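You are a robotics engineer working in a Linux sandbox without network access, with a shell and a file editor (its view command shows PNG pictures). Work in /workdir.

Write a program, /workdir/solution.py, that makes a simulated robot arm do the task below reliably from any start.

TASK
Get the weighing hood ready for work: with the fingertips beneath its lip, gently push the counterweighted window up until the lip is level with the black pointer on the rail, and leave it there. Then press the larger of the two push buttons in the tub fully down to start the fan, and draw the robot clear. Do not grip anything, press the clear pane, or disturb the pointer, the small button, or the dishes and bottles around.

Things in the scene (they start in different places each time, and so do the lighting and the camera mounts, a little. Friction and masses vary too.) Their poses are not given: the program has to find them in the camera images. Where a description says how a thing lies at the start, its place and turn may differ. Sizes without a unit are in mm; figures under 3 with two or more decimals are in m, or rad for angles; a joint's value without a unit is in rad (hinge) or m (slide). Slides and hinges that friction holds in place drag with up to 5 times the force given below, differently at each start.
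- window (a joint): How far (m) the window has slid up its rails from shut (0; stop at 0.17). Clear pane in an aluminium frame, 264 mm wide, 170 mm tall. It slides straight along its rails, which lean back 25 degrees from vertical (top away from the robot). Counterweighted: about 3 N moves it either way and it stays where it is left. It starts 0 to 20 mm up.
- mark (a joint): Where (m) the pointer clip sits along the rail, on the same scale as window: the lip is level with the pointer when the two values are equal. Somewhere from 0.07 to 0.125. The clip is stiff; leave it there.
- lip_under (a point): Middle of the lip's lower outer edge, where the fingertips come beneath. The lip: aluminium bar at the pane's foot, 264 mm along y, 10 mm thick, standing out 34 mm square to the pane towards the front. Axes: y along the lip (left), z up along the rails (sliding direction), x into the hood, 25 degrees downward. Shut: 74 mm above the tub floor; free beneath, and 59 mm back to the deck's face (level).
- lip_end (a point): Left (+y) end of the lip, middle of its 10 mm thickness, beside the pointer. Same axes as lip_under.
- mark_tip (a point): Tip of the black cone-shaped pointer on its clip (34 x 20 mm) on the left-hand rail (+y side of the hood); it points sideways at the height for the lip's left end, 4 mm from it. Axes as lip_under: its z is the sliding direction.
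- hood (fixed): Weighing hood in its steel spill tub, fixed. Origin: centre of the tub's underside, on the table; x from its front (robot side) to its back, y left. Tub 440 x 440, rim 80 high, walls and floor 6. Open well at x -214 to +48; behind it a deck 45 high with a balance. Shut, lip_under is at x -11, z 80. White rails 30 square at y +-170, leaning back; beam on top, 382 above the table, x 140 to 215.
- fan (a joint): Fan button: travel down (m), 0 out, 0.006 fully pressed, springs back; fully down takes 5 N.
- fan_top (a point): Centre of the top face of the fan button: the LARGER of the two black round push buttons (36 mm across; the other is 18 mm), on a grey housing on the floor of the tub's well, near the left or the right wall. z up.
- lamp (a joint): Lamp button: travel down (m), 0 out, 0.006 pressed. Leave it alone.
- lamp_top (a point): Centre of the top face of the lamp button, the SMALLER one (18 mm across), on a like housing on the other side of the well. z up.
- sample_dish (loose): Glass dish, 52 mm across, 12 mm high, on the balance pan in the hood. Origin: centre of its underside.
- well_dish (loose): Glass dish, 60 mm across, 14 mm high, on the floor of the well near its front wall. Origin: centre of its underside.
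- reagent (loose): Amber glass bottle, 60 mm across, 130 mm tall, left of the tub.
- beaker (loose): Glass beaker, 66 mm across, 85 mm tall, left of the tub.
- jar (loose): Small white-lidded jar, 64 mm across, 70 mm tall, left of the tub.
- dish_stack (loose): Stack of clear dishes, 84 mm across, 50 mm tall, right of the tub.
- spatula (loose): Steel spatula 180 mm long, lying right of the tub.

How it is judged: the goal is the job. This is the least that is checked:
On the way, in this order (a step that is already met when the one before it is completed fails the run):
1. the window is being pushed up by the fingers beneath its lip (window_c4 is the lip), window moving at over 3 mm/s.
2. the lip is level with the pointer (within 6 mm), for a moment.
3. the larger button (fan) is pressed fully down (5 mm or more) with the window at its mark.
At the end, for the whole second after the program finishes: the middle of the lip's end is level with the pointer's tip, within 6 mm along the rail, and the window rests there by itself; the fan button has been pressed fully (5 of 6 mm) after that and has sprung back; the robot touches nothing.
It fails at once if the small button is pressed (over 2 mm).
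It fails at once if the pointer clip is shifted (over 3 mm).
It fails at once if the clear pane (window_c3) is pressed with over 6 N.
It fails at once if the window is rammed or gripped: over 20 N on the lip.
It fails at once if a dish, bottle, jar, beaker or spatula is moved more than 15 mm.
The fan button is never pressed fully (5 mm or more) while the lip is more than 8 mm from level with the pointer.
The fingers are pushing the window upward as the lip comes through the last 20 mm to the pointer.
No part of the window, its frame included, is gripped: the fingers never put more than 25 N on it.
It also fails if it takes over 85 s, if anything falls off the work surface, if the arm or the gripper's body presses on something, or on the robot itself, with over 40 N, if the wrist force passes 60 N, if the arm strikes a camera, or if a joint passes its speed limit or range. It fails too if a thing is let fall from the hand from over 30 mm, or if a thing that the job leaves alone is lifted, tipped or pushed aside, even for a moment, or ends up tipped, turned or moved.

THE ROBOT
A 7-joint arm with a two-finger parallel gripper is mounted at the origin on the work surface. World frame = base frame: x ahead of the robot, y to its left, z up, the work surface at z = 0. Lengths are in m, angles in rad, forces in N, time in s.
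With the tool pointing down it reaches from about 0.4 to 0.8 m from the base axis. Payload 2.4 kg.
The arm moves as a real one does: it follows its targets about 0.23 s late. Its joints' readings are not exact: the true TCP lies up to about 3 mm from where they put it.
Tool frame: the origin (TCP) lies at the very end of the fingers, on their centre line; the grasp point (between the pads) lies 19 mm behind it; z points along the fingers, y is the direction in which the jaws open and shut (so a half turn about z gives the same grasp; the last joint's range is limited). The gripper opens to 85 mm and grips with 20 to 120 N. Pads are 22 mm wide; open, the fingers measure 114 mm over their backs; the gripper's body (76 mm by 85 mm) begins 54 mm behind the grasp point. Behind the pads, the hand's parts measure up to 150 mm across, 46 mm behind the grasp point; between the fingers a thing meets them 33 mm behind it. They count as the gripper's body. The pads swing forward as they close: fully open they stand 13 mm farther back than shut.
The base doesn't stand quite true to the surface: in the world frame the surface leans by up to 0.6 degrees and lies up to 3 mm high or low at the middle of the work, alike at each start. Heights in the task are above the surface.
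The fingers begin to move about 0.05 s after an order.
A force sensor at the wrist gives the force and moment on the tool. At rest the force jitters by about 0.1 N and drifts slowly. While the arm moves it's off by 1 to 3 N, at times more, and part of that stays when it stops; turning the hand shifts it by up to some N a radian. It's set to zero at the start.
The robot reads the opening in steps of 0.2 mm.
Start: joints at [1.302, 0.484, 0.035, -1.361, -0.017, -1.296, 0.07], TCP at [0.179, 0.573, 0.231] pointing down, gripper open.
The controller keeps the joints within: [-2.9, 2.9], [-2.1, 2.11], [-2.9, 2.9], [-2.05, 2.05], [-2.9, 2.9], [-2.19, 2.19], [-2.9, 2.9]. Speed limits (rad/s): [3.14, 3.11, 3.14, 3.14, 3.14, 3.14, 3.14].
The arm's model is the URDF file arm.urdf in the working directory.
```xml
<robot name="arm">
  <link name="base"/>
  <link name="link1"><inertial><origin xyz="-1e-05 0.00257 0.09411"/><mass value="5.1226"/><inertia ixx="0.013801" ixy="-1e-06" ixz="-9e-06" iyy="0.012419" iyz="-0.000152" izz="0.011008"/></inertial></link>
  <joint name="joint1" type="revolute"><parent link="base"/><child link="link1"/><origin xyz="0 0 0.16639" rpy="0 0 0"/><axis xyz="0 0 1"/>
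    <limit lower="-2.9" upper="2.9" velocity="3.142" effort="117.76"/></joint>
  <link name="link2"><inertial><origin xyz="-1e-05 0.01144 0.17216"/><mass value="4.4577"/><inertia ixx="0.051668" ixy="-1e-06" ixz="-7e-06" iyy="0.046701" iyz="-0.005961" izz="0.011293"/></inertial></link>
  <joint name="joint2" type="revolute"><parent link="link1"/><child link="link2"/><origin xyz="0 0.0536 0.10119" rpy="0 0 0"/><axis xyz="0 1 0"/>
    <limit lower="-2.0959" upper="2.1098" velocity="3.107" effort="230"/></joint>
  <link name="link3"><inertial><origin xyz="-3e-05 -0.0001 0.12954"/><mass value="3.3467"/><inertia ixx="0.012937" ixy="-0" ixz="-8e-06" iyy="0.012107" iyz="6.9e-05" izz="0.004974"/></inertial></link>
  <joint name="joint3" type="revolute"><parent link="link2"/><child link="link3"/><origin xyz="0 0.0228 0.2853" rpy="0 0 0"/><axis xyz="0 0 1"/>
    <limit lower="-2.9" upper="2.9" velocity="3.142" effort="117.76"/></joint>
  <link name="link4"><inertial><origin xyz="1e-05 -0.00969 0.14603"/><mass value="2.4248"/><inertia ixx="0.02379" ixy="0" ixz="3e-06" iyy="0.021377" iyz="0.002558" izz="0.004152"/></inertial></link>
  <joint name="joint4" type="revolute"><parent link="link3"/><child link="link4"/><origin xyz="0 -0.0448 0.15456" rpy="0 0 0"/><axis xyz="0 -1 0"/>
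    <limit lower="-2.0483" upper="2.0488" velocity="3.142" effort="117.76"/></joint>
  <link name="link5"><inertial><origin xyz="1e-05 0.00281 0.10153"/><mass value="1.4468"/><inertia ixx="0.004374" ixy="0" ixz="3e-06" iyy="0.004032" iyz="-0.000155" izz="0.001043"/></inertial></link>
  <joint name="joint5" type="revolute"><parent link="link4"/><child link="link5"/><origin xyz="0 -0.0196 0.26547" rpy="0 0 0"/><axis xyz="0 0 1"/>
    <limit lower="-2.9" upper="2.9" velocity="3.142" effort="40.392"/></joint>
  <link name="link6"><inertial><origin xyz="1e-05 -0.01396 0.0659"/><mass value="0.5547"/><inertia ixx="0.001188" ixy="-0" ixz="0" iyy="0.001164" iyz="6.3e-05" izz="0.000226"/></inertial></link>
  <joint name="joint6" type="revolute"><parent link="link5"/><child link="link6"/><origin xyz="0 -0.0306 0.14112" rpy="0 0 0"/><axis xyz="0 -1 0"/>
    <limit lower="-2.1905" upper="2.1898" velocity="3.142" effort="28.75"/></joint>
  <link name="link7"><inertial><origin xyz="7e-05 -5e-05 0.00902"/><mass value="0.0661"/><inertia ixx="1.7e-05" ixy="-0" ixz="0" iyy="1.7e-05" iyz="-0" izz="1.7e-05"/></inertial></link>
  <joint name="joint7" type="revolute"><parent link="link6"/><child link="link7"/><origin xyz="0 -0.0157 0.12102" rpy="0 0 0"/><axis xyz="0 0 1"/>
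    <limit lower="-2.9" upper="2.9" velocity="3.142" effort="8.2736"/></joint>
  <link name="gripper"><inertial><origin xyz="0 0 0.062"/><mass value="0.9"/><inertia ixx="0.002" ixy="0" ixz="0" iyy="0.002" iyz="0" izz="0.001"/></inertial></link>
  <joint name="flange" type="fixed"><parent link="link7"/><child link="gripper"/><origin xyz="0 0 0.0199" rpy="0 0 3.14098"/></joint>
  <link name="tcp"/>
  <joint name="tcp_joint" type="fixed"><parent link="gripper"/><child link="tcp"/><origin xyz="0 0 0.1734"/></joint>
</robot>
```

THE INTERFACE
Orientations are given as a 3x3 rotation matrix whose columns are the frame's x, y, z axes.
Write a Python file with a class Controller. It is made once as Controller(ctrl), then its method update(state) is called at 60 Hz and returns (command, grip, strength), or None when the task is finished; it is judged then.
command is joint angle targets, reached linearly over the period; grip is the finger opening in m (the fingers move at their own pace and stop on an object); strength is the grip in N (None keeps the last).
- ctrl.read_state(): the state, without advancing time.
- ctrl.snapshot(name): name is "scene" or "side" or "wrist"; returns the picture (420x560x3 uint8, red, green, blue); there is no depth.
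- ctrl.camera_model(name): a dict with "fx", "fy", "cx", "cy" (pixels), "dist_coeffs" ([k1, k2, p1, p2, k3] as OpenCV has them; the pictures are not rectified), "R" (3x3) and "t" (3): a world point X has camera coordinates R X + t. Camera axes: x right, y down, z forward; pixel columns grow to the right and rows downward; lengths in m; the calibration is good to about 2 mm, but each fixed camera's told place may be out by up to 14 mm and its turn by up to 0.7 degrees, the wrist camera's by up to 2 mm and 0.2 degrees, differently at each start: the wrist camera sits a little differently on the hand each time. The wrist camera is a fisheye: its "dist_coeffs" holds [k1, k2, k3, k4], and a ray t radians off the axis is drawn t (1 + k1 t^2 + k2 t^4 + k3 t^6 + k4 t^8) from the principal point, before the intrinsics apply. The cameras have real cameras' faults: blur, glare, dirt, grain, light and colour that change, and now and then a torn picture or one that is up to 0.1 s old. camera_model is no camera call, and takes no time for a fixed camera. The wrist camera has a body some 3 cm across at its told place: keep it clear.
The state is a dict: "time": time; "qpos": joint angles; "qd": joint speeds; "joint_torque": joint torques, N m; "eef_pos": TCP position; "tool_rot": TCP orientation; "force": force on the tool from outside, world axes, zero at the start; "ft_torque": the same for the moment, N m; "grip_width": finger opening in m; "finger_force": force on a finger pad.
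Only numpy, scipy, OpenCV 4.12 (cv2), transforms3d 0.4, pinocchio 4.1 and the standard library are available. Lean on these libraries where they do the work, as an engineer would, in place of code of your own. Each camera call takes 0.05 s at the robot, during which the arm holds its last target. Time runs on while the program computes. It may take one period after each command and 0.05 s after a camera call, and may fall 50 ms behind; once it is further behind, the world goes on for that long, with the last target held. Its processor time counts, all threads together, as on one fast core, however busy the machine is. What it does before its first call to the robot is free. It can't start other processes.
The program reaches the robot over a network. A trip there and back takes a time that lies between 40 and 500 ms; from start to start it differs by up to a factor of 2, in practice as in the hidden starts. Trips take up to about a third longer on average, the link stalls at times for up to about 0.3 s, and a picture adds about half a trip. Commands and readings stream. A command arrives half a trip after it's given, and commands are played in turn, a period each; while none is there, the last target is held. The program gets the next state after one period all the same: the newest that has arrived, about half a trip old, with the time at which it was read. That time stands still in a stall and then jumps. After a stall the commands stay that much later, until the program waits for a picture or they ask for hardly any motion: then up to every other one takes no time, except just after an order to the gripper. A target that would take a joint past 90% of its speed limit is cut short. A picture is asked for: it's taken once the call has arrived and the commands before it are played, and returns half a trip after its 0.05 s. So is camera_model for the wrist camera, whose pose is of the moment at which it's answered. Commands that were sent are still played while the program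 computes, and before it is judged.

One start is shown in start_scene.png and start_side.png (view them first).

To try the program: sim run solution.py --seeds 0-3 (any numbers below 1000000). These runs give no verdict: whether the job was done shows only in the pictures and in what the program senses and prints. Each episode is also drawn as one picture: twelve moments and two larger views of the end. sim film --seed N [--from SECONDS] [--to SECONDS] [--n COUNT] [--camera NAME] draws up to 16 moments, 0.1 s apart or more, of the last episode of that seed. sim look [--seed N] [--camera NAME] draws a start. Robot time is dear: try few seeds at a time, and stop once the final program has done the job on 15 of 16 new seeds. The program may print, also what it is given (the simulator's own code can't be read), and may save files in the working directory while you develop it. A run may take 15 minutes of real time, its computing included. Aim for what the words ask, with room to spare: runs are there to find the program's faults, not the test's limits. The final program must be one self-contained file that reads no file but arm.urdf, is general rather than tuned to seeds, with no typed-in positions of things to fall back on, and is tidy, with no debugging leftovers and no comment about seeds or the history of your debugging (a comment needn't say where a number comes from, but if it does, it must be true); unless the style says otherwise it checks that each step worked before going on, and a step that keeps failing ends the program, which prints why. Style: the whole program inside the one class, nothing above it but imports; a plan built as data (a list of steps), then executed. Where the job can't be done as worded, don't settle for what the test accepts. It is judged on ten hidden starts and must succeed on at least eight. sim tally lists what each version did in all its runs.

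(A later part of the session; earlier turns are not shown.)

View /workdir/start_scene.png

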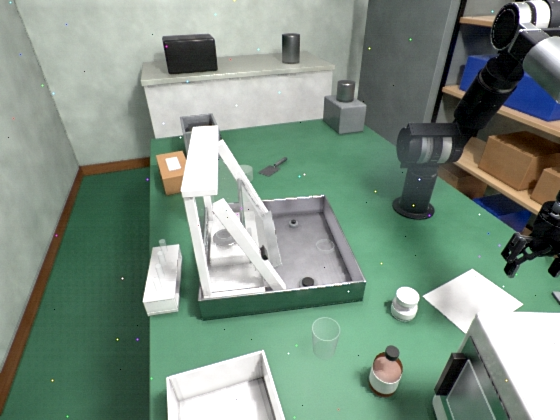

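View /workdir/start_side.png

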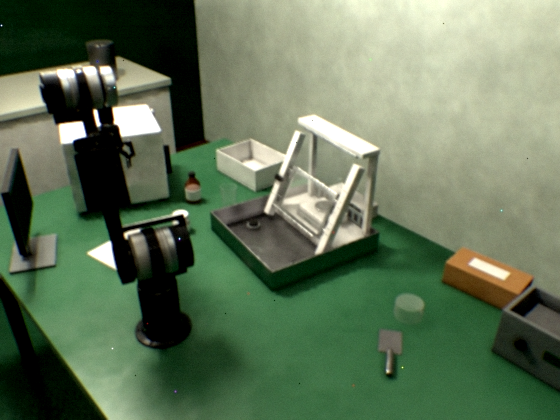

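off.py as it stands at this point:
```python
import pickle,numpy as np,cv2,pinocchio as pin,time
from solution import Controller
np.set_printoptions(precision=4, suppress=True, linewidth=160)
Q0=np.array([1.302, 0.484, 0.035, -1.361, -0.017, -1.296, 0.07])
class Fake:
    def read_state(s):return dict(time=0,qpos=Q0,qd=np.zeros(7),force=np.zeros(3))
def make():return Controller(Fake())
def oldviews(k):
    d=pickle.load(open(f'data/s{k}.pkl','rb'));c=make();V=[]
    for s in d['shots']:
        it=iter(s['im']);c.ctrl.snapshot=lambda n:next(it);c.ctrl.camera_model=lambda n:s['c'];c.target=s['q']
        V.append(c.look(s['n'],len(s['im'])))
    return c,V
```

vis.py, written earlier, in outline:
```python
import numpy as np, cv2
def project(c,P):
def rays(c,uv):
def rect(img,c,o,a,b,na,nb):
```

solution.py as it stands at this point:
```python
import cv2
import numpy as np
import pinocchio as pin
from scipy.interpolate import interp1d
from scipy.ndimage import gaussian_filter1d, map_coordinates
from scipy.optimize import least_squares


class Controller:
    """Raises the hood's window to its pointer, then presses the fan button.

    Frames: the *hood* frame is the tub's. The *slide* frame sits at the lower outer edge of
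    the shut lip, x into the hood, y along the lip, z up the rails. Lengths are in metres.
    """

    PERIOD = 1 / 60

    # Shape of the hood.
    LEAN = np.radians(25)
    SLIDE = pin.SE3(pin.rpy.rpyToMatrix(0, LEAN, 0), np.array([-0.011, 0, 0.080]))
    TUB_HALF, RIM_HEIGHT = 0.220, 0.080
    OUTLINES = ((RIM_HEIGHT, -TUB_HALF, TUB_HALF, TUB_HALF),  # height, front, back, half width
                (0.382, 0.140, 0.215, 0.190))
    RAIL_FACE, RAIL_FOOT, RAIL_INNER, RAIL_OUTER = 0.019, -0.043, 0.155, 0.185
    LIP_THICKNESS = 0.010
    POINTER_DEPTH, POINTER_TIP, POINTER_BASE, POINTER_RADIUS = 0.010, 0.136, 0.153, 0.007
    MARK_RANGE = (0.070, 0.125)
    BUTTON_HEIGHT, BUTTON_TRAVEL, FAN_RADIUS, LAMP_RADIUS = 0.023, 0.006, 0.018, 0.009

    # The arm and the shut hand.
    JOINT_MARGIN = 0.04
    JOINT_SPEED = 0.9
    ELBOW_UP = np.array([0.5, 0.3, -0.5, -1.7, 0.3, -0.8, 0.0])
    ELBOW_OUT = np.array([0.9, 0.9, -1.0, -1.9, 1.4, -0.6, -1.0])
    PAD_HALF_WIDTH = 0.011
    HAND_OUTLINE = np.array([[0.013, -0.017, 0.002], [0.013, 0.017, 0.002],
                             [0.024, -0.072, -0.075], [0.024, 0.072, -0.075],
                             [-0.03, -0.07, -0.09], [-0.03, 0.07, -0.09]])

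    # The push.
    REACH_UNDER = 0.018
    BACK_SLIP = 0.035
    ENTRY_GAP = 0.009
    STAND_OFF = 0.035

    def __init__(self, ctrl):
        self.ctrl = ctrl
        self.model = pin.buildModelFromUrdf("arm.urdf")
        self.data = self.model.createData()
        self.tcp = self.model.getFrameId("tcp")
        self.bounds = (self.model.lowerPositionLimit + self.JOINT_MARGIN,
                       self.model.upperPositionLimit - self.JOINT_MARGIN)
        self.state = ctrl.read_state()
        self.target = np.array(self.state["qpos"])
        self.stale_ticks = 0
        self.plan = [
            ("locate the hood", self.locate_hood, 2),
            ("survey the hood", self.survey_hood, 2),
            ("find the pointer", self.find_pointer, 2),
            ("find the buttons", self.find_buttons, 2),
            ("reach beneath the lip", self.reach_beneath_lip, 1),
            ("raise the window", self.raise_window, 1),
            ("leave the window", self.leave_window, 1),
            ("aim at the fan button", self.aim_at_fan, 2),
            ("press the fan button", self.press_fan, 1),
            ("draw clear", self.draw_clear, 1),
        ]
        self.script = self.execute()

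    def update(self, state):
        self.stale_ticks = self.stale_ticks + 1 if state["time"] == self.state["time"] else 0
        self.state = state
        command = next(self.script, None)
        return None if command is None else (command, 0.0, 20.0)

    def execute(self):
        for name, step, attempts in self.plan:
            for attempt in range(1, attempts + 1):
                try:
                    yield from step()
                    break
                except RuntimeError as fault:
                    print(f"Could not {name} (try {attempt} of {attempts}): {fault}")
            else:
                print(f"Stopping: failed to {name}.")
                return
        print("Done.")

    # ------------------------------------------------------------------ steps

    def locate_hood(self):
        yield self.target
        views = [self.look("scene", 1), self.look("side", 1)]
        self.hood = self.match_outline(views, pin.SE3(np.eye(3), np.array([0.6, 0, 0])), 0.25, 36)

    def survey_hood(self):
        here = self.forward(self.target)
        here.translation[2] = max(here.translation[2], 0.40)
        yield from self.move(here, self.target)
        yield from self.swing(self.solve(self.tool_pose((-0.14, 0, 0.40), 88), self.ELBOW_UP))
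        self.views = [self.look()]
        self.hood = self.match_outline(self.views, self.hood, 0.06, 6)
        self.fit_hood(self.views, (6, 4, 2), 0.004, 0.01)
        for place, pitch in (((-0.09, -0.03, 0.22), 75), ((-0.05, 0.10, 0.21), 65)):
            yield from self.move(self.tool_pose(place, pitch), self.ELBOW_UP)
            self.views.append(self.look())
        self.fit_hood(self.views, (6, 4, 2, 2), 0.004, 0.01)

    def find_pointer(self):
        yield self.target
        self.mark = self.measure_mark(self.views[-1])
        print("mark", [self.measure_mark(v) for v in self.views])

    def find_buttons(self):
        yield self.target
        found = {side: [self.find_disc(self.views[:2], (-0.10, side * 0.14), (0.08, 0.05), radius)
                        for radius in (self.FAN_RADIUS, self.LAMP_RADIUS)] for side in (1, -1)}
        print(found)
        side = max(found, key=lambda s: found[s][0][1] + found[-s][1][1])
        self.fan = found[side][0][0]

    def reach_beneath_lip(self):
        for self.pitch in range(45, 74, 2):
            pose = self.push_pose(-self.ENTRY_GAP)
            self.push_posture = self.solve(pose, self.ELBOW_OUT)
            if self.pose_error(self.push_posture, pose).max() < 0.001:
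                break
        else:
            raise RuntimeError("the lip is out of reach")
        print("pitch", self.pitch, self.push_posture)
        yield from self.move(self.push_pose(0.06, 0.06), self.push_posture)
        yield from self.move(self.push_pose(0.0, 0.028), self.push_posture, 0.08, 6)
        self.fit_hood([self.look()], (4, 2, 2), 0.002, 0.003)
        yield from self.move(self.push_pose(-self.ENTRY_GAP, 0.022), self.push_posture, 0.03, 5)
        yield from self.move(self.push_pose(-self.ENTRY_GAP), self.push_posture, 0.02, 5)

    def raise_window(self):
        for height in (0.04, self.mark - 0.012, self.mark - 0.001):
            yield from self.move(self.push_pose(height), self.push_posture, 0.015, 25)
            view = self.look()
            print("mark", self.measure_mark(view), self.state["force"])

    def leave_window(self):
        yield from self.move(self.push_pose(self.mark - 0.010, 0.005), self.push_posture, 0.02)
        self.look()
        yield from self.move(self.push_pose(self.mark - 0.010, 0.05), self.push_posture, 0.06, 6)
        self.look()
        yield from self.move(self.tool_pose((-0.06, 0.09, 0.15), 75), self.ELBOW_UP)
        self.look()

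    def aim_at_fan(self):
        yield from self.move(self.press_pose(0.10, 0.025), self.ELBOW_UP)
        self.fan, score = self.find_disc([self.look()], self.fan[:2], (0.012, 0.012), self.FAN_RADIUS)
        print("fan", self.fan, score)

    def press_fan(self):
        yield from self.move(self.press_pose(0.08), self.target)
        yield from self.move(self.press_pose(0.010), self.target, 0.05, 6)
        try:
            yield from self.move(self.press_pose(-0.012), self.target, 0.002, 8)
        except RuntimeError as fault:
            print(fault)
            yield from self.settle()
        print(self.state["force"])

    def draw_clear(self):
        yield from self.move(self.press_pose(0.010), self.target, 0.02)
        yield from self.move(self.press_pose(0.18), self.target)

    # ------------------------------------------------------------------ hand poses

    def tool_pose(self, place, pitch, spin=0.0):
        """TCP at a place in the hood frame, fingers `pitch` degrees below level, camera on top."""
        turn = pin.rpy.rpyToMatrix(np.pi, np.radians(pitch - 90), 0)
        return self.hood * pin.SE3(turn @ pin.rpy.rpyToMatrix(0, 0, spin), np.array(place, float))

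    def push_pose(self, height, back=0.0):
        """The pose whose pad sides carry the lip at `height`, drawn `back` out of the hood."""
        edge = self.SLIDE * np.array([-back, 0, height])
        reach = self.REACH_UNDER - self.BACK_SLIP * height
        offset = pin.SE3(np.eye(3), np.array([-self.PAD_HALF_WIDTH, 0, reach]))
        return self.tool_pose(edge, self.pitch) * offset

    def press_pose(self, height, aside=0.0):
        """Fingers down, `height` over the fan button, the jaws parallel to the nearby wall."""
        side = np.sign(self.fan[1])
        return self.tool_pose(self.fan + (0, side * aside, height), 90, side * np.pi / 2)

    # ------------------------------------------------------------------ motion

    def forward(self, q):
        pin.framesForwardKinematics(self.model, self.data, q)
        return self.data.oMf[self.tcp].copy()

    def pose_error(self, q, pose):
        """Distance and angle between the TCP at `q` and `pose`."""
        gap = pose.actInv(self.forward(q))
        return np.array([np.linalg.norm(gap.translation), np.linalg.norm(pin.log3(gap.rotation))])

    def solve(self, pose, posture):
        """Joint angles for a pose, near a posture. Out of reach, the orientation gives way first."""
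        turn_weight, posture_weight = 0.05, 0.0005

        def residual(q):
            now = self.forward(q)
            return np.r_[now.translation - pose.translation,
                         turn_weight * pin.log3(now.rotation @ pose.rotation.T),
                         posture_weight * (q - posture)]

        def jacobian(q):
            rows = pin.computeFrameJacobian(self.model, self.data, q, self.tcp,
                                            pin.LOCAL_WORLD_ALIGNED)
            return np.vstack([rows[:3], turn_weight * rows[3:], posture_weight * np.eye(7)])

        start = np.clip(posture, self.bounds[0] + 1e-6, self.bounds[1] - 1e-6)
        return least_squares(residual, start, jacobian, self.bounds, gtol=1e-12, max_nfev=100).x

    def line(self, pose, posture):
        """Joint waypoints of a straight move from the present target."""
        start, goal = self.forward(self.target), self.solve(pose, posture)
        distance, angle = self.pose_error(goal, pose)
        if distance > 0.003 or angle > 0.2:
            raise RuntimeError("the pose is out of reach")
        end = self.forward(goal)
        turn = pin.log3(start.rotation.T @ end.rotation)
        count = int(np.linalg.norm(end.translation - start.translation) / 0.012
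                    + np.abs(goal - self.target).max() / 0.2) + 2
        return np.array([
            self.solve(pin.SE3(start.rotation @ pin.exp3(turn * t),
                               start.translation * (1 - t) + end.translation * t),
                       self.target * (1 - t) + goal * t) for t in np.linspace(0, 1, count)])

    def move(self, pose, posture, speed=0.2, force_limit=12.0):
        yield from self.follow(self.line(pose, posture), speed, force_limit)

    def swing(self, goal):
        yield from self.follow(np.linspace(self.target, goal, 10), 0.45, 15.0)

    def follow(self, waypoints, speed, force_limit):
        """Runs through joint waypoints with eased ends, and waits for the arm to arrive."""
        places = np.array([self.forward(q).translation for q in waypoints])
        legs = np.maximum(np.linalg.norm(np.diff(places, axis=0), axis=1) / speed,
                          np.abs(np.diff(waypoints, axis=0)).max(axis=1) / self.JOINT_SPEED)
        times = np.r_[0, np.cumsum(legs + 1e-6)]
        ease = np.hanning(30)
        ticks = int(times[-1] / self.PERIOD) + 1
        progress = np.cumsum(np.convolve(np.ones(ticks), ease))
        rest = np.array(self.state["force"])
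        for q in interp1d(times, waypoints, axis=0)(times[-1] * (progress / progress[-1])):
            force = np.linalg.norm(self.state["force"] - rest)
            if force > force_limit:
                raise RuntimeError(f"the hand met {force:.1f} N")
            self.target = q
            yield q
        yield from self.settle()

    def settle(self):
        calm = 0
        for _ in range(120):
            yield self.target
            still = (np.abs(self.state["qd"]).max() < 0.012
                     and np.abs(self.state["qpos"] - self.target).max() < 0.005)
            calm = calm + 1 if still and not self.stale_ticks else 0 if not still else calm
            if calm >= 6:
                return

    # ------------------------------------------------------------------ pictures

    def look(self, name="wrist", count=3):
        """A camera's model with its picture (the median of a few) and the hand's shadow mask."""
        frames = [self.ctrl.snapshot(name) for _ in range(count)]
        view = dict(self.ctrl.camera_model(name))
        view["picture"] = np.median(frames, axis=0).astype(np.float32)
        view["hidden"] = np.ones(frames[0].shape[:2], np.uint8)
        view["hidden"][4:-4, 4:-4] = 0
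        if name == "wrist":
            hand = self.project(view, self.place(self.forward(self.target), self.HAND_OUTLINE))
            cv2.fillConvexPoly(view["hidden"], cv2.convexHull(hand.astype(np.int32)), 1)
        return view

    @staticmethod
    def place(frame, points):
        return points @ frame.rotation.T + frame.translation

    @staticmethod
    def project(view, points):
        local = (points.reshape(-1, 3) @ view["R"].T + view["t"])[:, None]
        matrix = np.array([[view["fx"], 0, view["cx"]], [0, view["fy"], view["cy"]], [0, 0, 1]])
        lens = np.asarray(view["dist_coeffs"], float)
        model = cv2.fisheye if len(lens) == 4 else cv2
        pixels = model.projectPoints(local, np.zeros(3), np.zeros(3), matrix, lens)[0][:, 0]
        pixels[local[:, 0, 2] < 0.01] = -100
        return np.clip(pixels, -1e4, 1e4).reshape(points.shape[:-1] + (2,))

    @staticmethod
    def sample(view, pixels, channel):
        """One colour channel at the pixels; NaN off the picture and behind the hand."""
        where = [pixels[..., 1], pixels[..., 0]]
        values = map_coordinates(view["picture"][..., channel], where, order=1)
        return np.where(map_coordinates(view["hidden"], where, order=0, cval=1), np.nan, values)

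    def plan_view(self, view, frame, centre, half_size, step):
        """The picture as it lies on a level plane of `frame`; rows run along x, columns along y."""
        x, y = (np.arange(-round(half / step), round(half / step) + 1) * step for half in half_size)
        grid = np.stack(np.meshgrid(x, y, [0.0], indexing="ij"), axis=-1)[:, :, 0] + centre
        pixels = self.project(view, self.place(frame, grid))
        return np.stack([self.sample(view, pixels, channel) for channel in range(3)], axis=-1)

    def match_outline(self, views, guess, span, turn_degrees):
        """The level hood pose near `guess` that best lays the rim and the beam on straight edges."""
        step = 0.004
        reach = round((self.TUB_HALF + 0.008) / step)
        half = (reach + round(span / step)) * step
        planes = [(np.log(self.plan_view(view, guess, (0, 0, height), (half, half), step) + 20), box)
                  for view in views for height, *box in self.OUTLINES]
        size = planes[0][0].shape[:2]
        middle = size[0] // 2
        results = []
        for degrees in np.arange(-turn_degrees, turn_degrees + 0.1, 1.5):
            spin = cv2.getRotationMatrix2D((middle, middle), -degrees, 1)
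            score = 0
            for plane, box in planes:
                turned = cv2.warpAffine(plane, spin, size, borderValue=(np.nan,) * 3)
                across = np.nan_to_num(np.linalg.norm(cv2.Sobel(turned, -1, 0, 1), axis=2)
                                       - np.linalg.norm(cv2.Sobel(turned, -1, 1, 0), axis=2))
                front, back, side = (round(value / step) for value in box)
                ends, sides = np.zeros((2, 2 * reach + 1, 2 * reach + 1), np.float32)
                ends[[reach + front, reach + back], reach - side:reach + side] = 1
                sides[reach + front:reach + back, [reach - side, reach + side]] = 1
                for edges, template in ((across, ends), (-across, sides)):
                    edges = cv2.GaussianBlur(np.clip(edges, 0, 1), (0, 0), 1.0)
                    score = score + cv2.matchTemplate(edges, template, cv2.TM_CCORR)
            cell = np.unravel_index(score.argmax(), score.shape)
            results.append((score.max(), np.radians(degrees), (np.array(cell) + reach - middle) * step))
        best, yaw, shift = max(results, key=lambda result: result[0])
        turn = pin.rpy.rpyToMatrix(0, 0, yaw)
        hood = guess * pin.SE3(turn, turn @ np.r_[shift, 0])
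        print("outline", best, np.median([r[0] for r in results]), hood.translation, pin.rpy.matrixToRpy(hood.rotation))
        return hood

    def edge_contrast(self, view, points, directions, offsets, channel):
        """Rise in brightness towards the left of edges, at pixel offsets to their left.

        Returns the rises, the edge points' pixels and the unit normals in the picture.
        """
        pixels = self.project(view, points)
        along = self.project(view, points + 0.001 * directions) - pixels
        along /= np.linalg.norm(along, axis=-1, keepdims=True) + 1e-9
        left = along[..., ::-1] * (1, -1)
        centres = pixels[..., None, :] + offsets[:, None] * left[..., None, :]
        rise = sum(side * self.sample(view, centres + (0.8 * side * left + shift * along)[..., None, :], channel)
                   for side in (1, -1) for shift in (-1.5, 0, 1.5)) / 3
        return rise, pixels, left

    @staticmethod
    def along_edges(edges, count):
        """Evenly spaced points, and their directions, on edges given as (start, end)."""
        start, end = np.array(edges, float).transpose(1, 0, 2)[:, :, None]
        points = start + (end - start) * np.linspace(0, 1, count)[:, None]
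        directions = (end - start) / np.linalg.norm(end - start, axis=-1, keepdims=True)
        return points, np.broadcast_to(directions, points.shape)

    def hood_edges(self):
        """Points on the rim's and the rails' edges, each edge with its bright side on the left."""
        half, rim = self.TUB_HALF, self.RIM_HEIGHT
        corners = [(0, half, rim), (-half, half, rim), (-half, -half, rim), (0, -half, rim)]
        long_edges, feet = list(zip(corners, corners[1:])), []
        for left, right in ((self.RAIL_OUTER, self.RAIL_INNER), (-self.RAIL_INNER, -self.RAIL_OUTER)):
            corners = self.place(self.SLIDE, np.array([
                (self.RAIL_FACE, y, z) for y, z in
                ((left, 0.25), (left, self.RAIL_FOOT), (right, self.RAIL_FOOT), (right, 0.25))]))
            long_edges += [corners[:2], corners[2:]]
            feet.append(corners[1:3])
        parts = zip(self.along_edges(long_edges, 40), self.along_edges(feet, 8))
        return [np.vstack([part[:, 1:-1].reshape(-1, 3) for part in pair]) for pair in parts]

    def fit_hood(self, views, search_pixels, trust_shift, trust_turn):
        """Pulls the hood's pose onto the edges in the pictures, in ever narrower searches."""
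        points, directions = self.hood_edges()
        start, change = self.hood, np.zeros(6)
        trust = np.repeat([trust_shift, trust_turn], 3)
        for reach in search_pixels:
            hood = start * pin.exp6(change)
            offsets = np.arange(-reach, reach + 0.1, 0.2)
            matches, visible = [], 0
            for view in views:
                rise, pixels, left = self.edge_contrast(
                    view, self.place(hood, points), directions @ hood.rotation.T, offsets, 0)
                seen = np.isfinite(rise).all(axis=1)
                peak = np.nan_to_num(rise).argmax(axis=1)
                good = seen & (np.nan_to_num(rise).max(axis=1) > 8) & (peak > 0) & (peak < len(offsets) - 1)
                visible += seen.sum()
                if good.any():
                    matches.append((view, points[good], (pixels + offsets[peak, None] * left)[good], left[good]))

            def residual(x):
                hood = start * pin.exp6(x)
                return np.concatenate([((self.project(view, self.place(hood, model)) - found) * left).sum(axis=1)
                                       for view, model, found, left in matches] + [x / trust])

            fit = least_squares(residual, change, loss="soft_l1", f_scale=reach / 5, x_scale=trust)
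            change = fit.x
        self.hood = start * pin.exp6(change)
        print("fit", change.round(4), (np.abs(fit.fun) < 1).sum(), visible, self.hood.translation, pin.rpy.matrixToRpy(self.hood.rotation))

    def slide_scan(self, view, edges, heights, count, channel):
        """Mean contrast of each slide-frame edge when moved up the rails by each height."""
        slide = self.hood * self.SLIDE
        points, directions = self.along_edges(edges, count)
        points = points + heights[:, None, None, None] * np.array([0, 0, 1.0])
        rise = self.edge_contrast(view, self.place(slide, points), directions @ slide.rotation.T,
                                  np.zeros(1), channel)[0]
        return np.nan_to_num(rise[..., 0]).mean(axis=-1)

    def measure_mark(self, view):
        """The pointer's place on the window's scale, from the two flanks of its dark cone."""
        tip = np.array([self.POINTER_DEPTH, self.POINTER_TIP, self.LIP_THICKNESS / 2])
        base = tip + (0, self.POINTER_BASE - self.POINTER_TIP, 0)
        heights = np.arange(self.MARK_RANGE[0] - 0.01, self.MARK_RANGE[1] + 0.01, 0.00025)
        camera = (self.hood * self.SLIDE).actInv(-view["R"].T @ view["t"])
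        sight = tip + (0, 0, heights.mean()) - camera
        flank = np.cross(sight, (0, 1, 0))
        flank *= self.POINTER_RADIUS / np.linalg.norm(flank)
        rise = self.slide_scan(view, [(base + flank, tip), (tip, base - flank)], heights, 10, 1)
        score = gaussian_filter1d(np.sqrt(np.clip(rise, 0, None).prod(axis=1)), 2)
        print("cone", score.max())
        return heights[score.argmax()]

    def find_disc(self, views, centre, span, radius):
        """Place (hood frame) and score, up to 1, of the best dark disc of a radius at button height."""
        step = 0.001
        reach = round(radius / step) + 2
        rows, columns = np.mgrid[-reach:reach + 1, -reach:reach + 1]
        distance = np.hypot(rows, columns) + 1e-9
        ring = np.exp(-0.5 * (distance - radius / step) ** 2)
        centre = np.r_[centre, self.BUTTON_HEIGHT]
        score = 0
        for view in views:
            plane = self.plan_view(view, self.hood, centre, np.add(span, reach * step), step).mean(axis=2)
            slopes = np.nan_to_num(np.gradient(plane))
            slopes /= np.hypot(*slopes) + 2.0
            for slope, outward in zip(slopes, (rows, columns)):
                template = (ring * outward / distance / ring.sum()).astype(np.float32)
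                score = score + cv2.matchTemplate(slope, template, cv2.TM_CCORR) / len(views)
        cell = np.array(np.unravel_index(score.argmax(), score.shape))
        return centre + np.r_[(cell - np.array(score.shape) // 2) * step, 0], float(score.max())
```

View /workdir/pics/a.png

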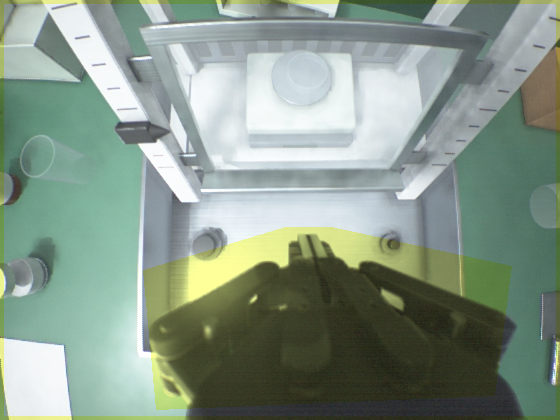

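```bash
cd /workdir && cat > t9.py <<'E'
from off import *
import vis
c,V=oldviews(1);v=V[6];T=c.forward(c.target)
for uv,ax,val in [((286,230),0,.012),((332,230),0,.012),((258,256),0,.015),((380,256),0,.015),((140,322),0,.012),((528,318),0,.012),((150,415),0,.03),((540,415),0,.03)]:
    C,r=vis.rays(v,[uv]);C=T.actInv(C);r=T.rotation.T@r[0];print(uv,C+r*(val-C[ax])/r[ax])
o=[]
for k,h in((0,(.5214,.0479,.0007,.0127,-.0016,-.2033)),(1,(.570,.027,0,.0062,-.004,.1698))):
    c,V=oldviews(k);H=pin.SE3(pin.rpy.rpyToMatrix(*h[3:]),np.array(h[:3]))
    for s in(1,-1):
        row=[]
        for v in V[2:]:
            v['hidden'][:]=0;row.append(np.nan_to_num(c.plan_view(v,H,(-.08,s*.15,.023),(.04,.04),.00033)))
        o.append(np.hstack(row))
cv2.imwrite('pics/a.png',np.vstack(o)[...,::-1].astype(np.uint8))
E
python3 t9.py
```

View /workdir/pics/a.png

```text
(286, 230) [ 0.012  -0.0165  0.    ]
(332, 230) [0.012  0.0172 0.0001]
(258, 256) [ 0.015  -0.0323 -0.0457]
(380, 256) [ 0.015   0.0307 -0.0459]
(140, 322) [ 0.012  -0.068  -0.0875]
(528, 318) [ 0.012   0.0668 -0.0903]
(150, 415) [ 0.03  -0.04  -0.124]
(540, 415) [ 0.03    0.0175 -0.127 ]
```

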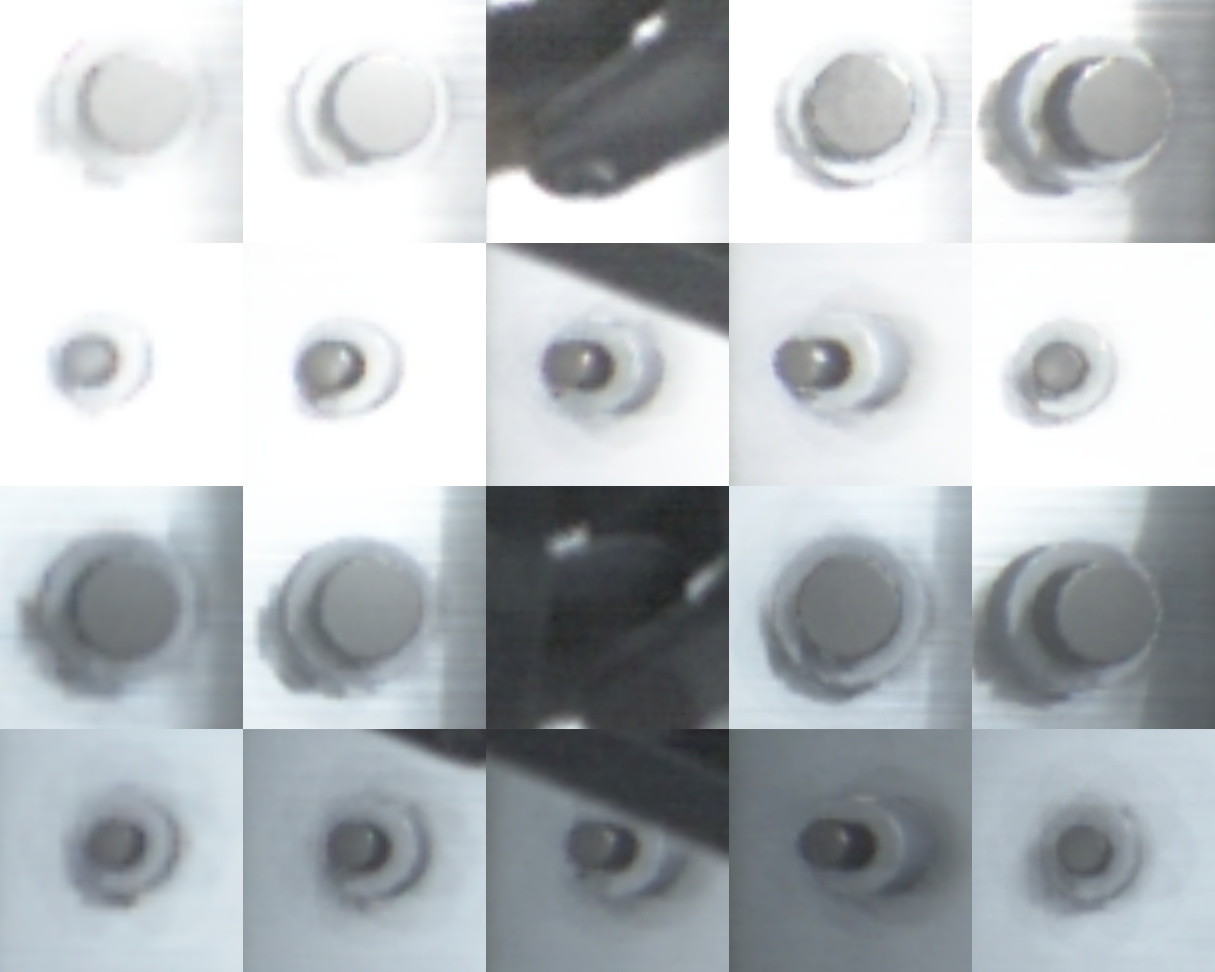

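```bash
cd /workdir && python3 - <<'E'
import re
s=open('solution.py').read()
s=s.replace('''np.array([[0.013, -0.017, 0.002], [0.013, 0.017, 0.002],
                             [0.024, -0.072, -0.075], [0.024, 0.072, -0.075],
                             [-0.03, -0.07, -0.09], [-0.03, 0.07, -0.09]])''','''np.array([[0.014, -0.019, 0.0], [0.014, 0.019, 0.0],
                             [0.014, -0.072, -0.088], [0.014, 0.072, -0.088],
                             [0.02, -0.05, -0.13], [0.02, 0.05, -0.13]])''')
s=s.replace("= 0.023, 0.006, 0.018","= 0.030, 0.006, 0.018")
a=s.index("        self.views = [self.look()]");b=s.index("    def reach_beneath_lip")
s=s[:a]+'''        self.views = [self.look()]
        self.hood = self.search_hood(self.views, self.hood)
        for place, pitch in (((-0.14, -0.15, 0.18), 88), ((-0.14, 0.11, 0.18), 88), ((-0.05, 0.10, 0.21), 65)):
            yield from self.move(self.tool_pose(place, pitch), self.ELBOW_UP)
            self.views.append(self.look())
        self.hood, share = self.fit_hood(self.views, self.hood, (6, 4, 2, 2), 0.004, 0.005)
        print("fit", share, self.hood.translation, pin.rpy.matrixToRpy(self.hood.rotation))

    def search_hood(self, views, guess):
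        starts = [guess * pin.SE3(np.eye(3), np.array([x, y, 0]))
                  for x in (-0.025, 0, 0.025) for y in (-0.025, 0, 0.025)]
        fits = [self.fit_hood(views, start, (10, 6, 3, 2), 0.01, 0.01) for start in starts]
        print("search", np.round([f[1] for f in fits], 2))
        return max(fits, key=lambda fit: fit[1])[0]

    def find_pointer(self):
        yield self.target
        self.mark = self.measure_mark(self.views[-1])
        print("mark", self.mark)

    def find_buttons(self):
        yield self.target
        found = {side: [self.find_disc(view, (-0.09, side * 0.15), (0.06, 0.03), radius)
                        for radius in (self.FAN_RADIUS, self.LAMP_RADIUS)]
                 for side, view in ((-1, self.views[1]), (1, self.views[2]))}
        print(found)
        side = max(found, key=lambda s: found[s][0][1] + found[-s][1][1])
        self.fan = found[side][0][0]

'''+s[b:]
s=s.replace("self.fit_hood([self.look()], (4, 2, 2), 0.002, 0.003)",'''old = self.hood
        self.hood, share = self.fit_hood([self.look()], self.hood, (4, 2, 2), 0.001, 0.002)
        print("refit", share, pin.log6(old.actInv(self.hood)).vector)''')
a=s.index("    def aim_at_fan");b=s.index("    def press_fan")
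s=s[:a]+s[b:]
s=s.replace('''            ("aim at the fan button", self.aim_at_fan, 2),\n''','')
s=s.replace("self.press_pose(0.08), self.target)","self.press_pose(0.10), self.ELBOW_UP)")
s=s.replace("self.press_pose(-0.012)","self.press_pose(-0.016)")
s=s.replace("def fit_hood(self, views, search_pixels","def fit_hood(self, views, start, search_pixels")
s=s.replace("start, change = self.hood, np.zeros(6)","change = np.zeros(6)")
a=s.index("        self.hood = start * pin.exp6(change)");b=s.index("    def slide_scan")
s=s[:a]+"        return start * pin.exp6(change), (np.abs(fit.fun[:-6]) < 1).sum() / max(visible, 1)\n\n"+s[b:]
a=s.index("    def find_disc")
s=s[:a]+'''    def find_disc(self, view, centre, span, radius):
        """Place (hood frame) and correlation of the best dark disc of a radius at button height."""
        step, collar = 0.0005, 0.005
        reach = round((radius + collar) / step)
        distance = np.hypot(*np.mgrid[-reach:reach + 1, -reach:reach + 1]).astype(np.float32) * step
        centre = np.r_[centre, self.BUTTON_HEIGHT]
        plane = self.plan_view(view, self.hood, centre, np.add(span, reach * step), step).mean(axis=2)
        plane = np.nan_to_num(plane, nan=np.nanmedian(plane))
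        template = np.clip((distance - radius) / 0.001, -1, 1)
        score = cv2.matchTemplate(plane - plane.mean(), template, cv2.TM_CCOEFF_NORMED,
                                  mask=(distance <= radius + collar).astype(np.uint8))
        score = np.where(np.abs(score) <= 1, score, 0)
        cell = np.array(np.unravel_index(score.argmax(), score.shape))
        return centre + np.r_[(cell - np.array(score.shape) // 2) * step, 0], float(score.max())
'''
open('solution.py','w').write(s)
E
cat > t8.py <<'E'
from off import *
for k in(0,1):
    c,V=oldviews(k);t=time.time()
    c.hood=c.match_outline(V[:2], pin.SE3(np.eye(3), np.array([0.6, 0, 0])), 0.25, 36);print(time.time()-t)
    c.hood=c.search_hood(V[2:3],c.hood);print(c.hood.translation,time.time()-t)
    c.views=[V[2],V[6],V[5],V[4]]
    c.hood,sh=c.fit_hood(c.views,c.hood,(6,4,2,2),.004,.005);print(sh,c.hood.translation,pin.rpy.matrixToRpy(c.hood.rotation),time.time()-t)
    print([c.measure_mark(v) for v in V[2:5]])
    list(c.find_buttons());print(time.time()-t)
    v=V[3];cv2.imwrite('pics/a.png',(v['picture'][...,::-1]*(1-.4*v['hidden'][...,None]*np.array([1,0,0]))).astype(np.uint8))
E
python3 t8.py
```

View /workdir/pics/a.png

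```text
outline 653.0204 349.5624 [0.5139 0.0404 0.    ] [ 0.      0.     -0.1833]
0.6843457221984863
search [0.23 0.41 0.23 0.17 0.59 0.33 0.25 0.59 0.28]
[0.5192 0.0475 0.0003] 0.9574382305145264
0.5094043887147336 [0.5215 0.0471 0.0011] [ 0.0112 -0.0014 -0.2019] 1.0269792079925537
cone 63.985104
cone 27.52565
cone 50.336544
[np.float64(0.11900000000000005), np.float64(0.12075000000000005), np.float64(0.12050000000000005)]
{-1: [(array([-0.077 , -0.1585,  0.03  ]), 0.7170301675796509), (array([-0.0785, -0.159 ,  0.03  ]), 0.8104857206344604)], 1: [(array([-0.0835,  0.152 ,  0.03  ]), 0.7844006419181824), (array([-0.076,  0.144,  0.03 ]), 0.49952349066734314)]}
1.1244785785675049
outline 501.02298 315.07193 [0.5547 0.005  0.    ] [ 0.     -0.      0.1571]
0.7114202976226807
search [0.25 0.37 0.31 0.18 0.55 0.95 0.21 0.62 0.95]
[ 0.5703  0.0273 -0.0007] 1.0019257068634033
0.7750809061488673 [0.5715 0.027  0.001 ] [ 0.0057 -0.0052  0.1721] 1.0719819068908691
cone 60.952805
cone 20.319483
cone 42.93807
[np.float64(0.09250000000000003), np.float64(0.09350000000000003), np.float64(0.09275000000000003)]
{-1: [(array([-0.078 , -0.1515,  0.03  ]), 0.8119423389434814), (array([-0.0805, -0.151 ,  0.03  ]), 0.8690347075462341)], 1: [(array([-0.0785,  0.1485,  0.03  ]), 0.7966526746749878), (array([-0.0685,  0.143 ,  0.03  ]), 0.5294814109802246)]}
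1.1621103286743164
```

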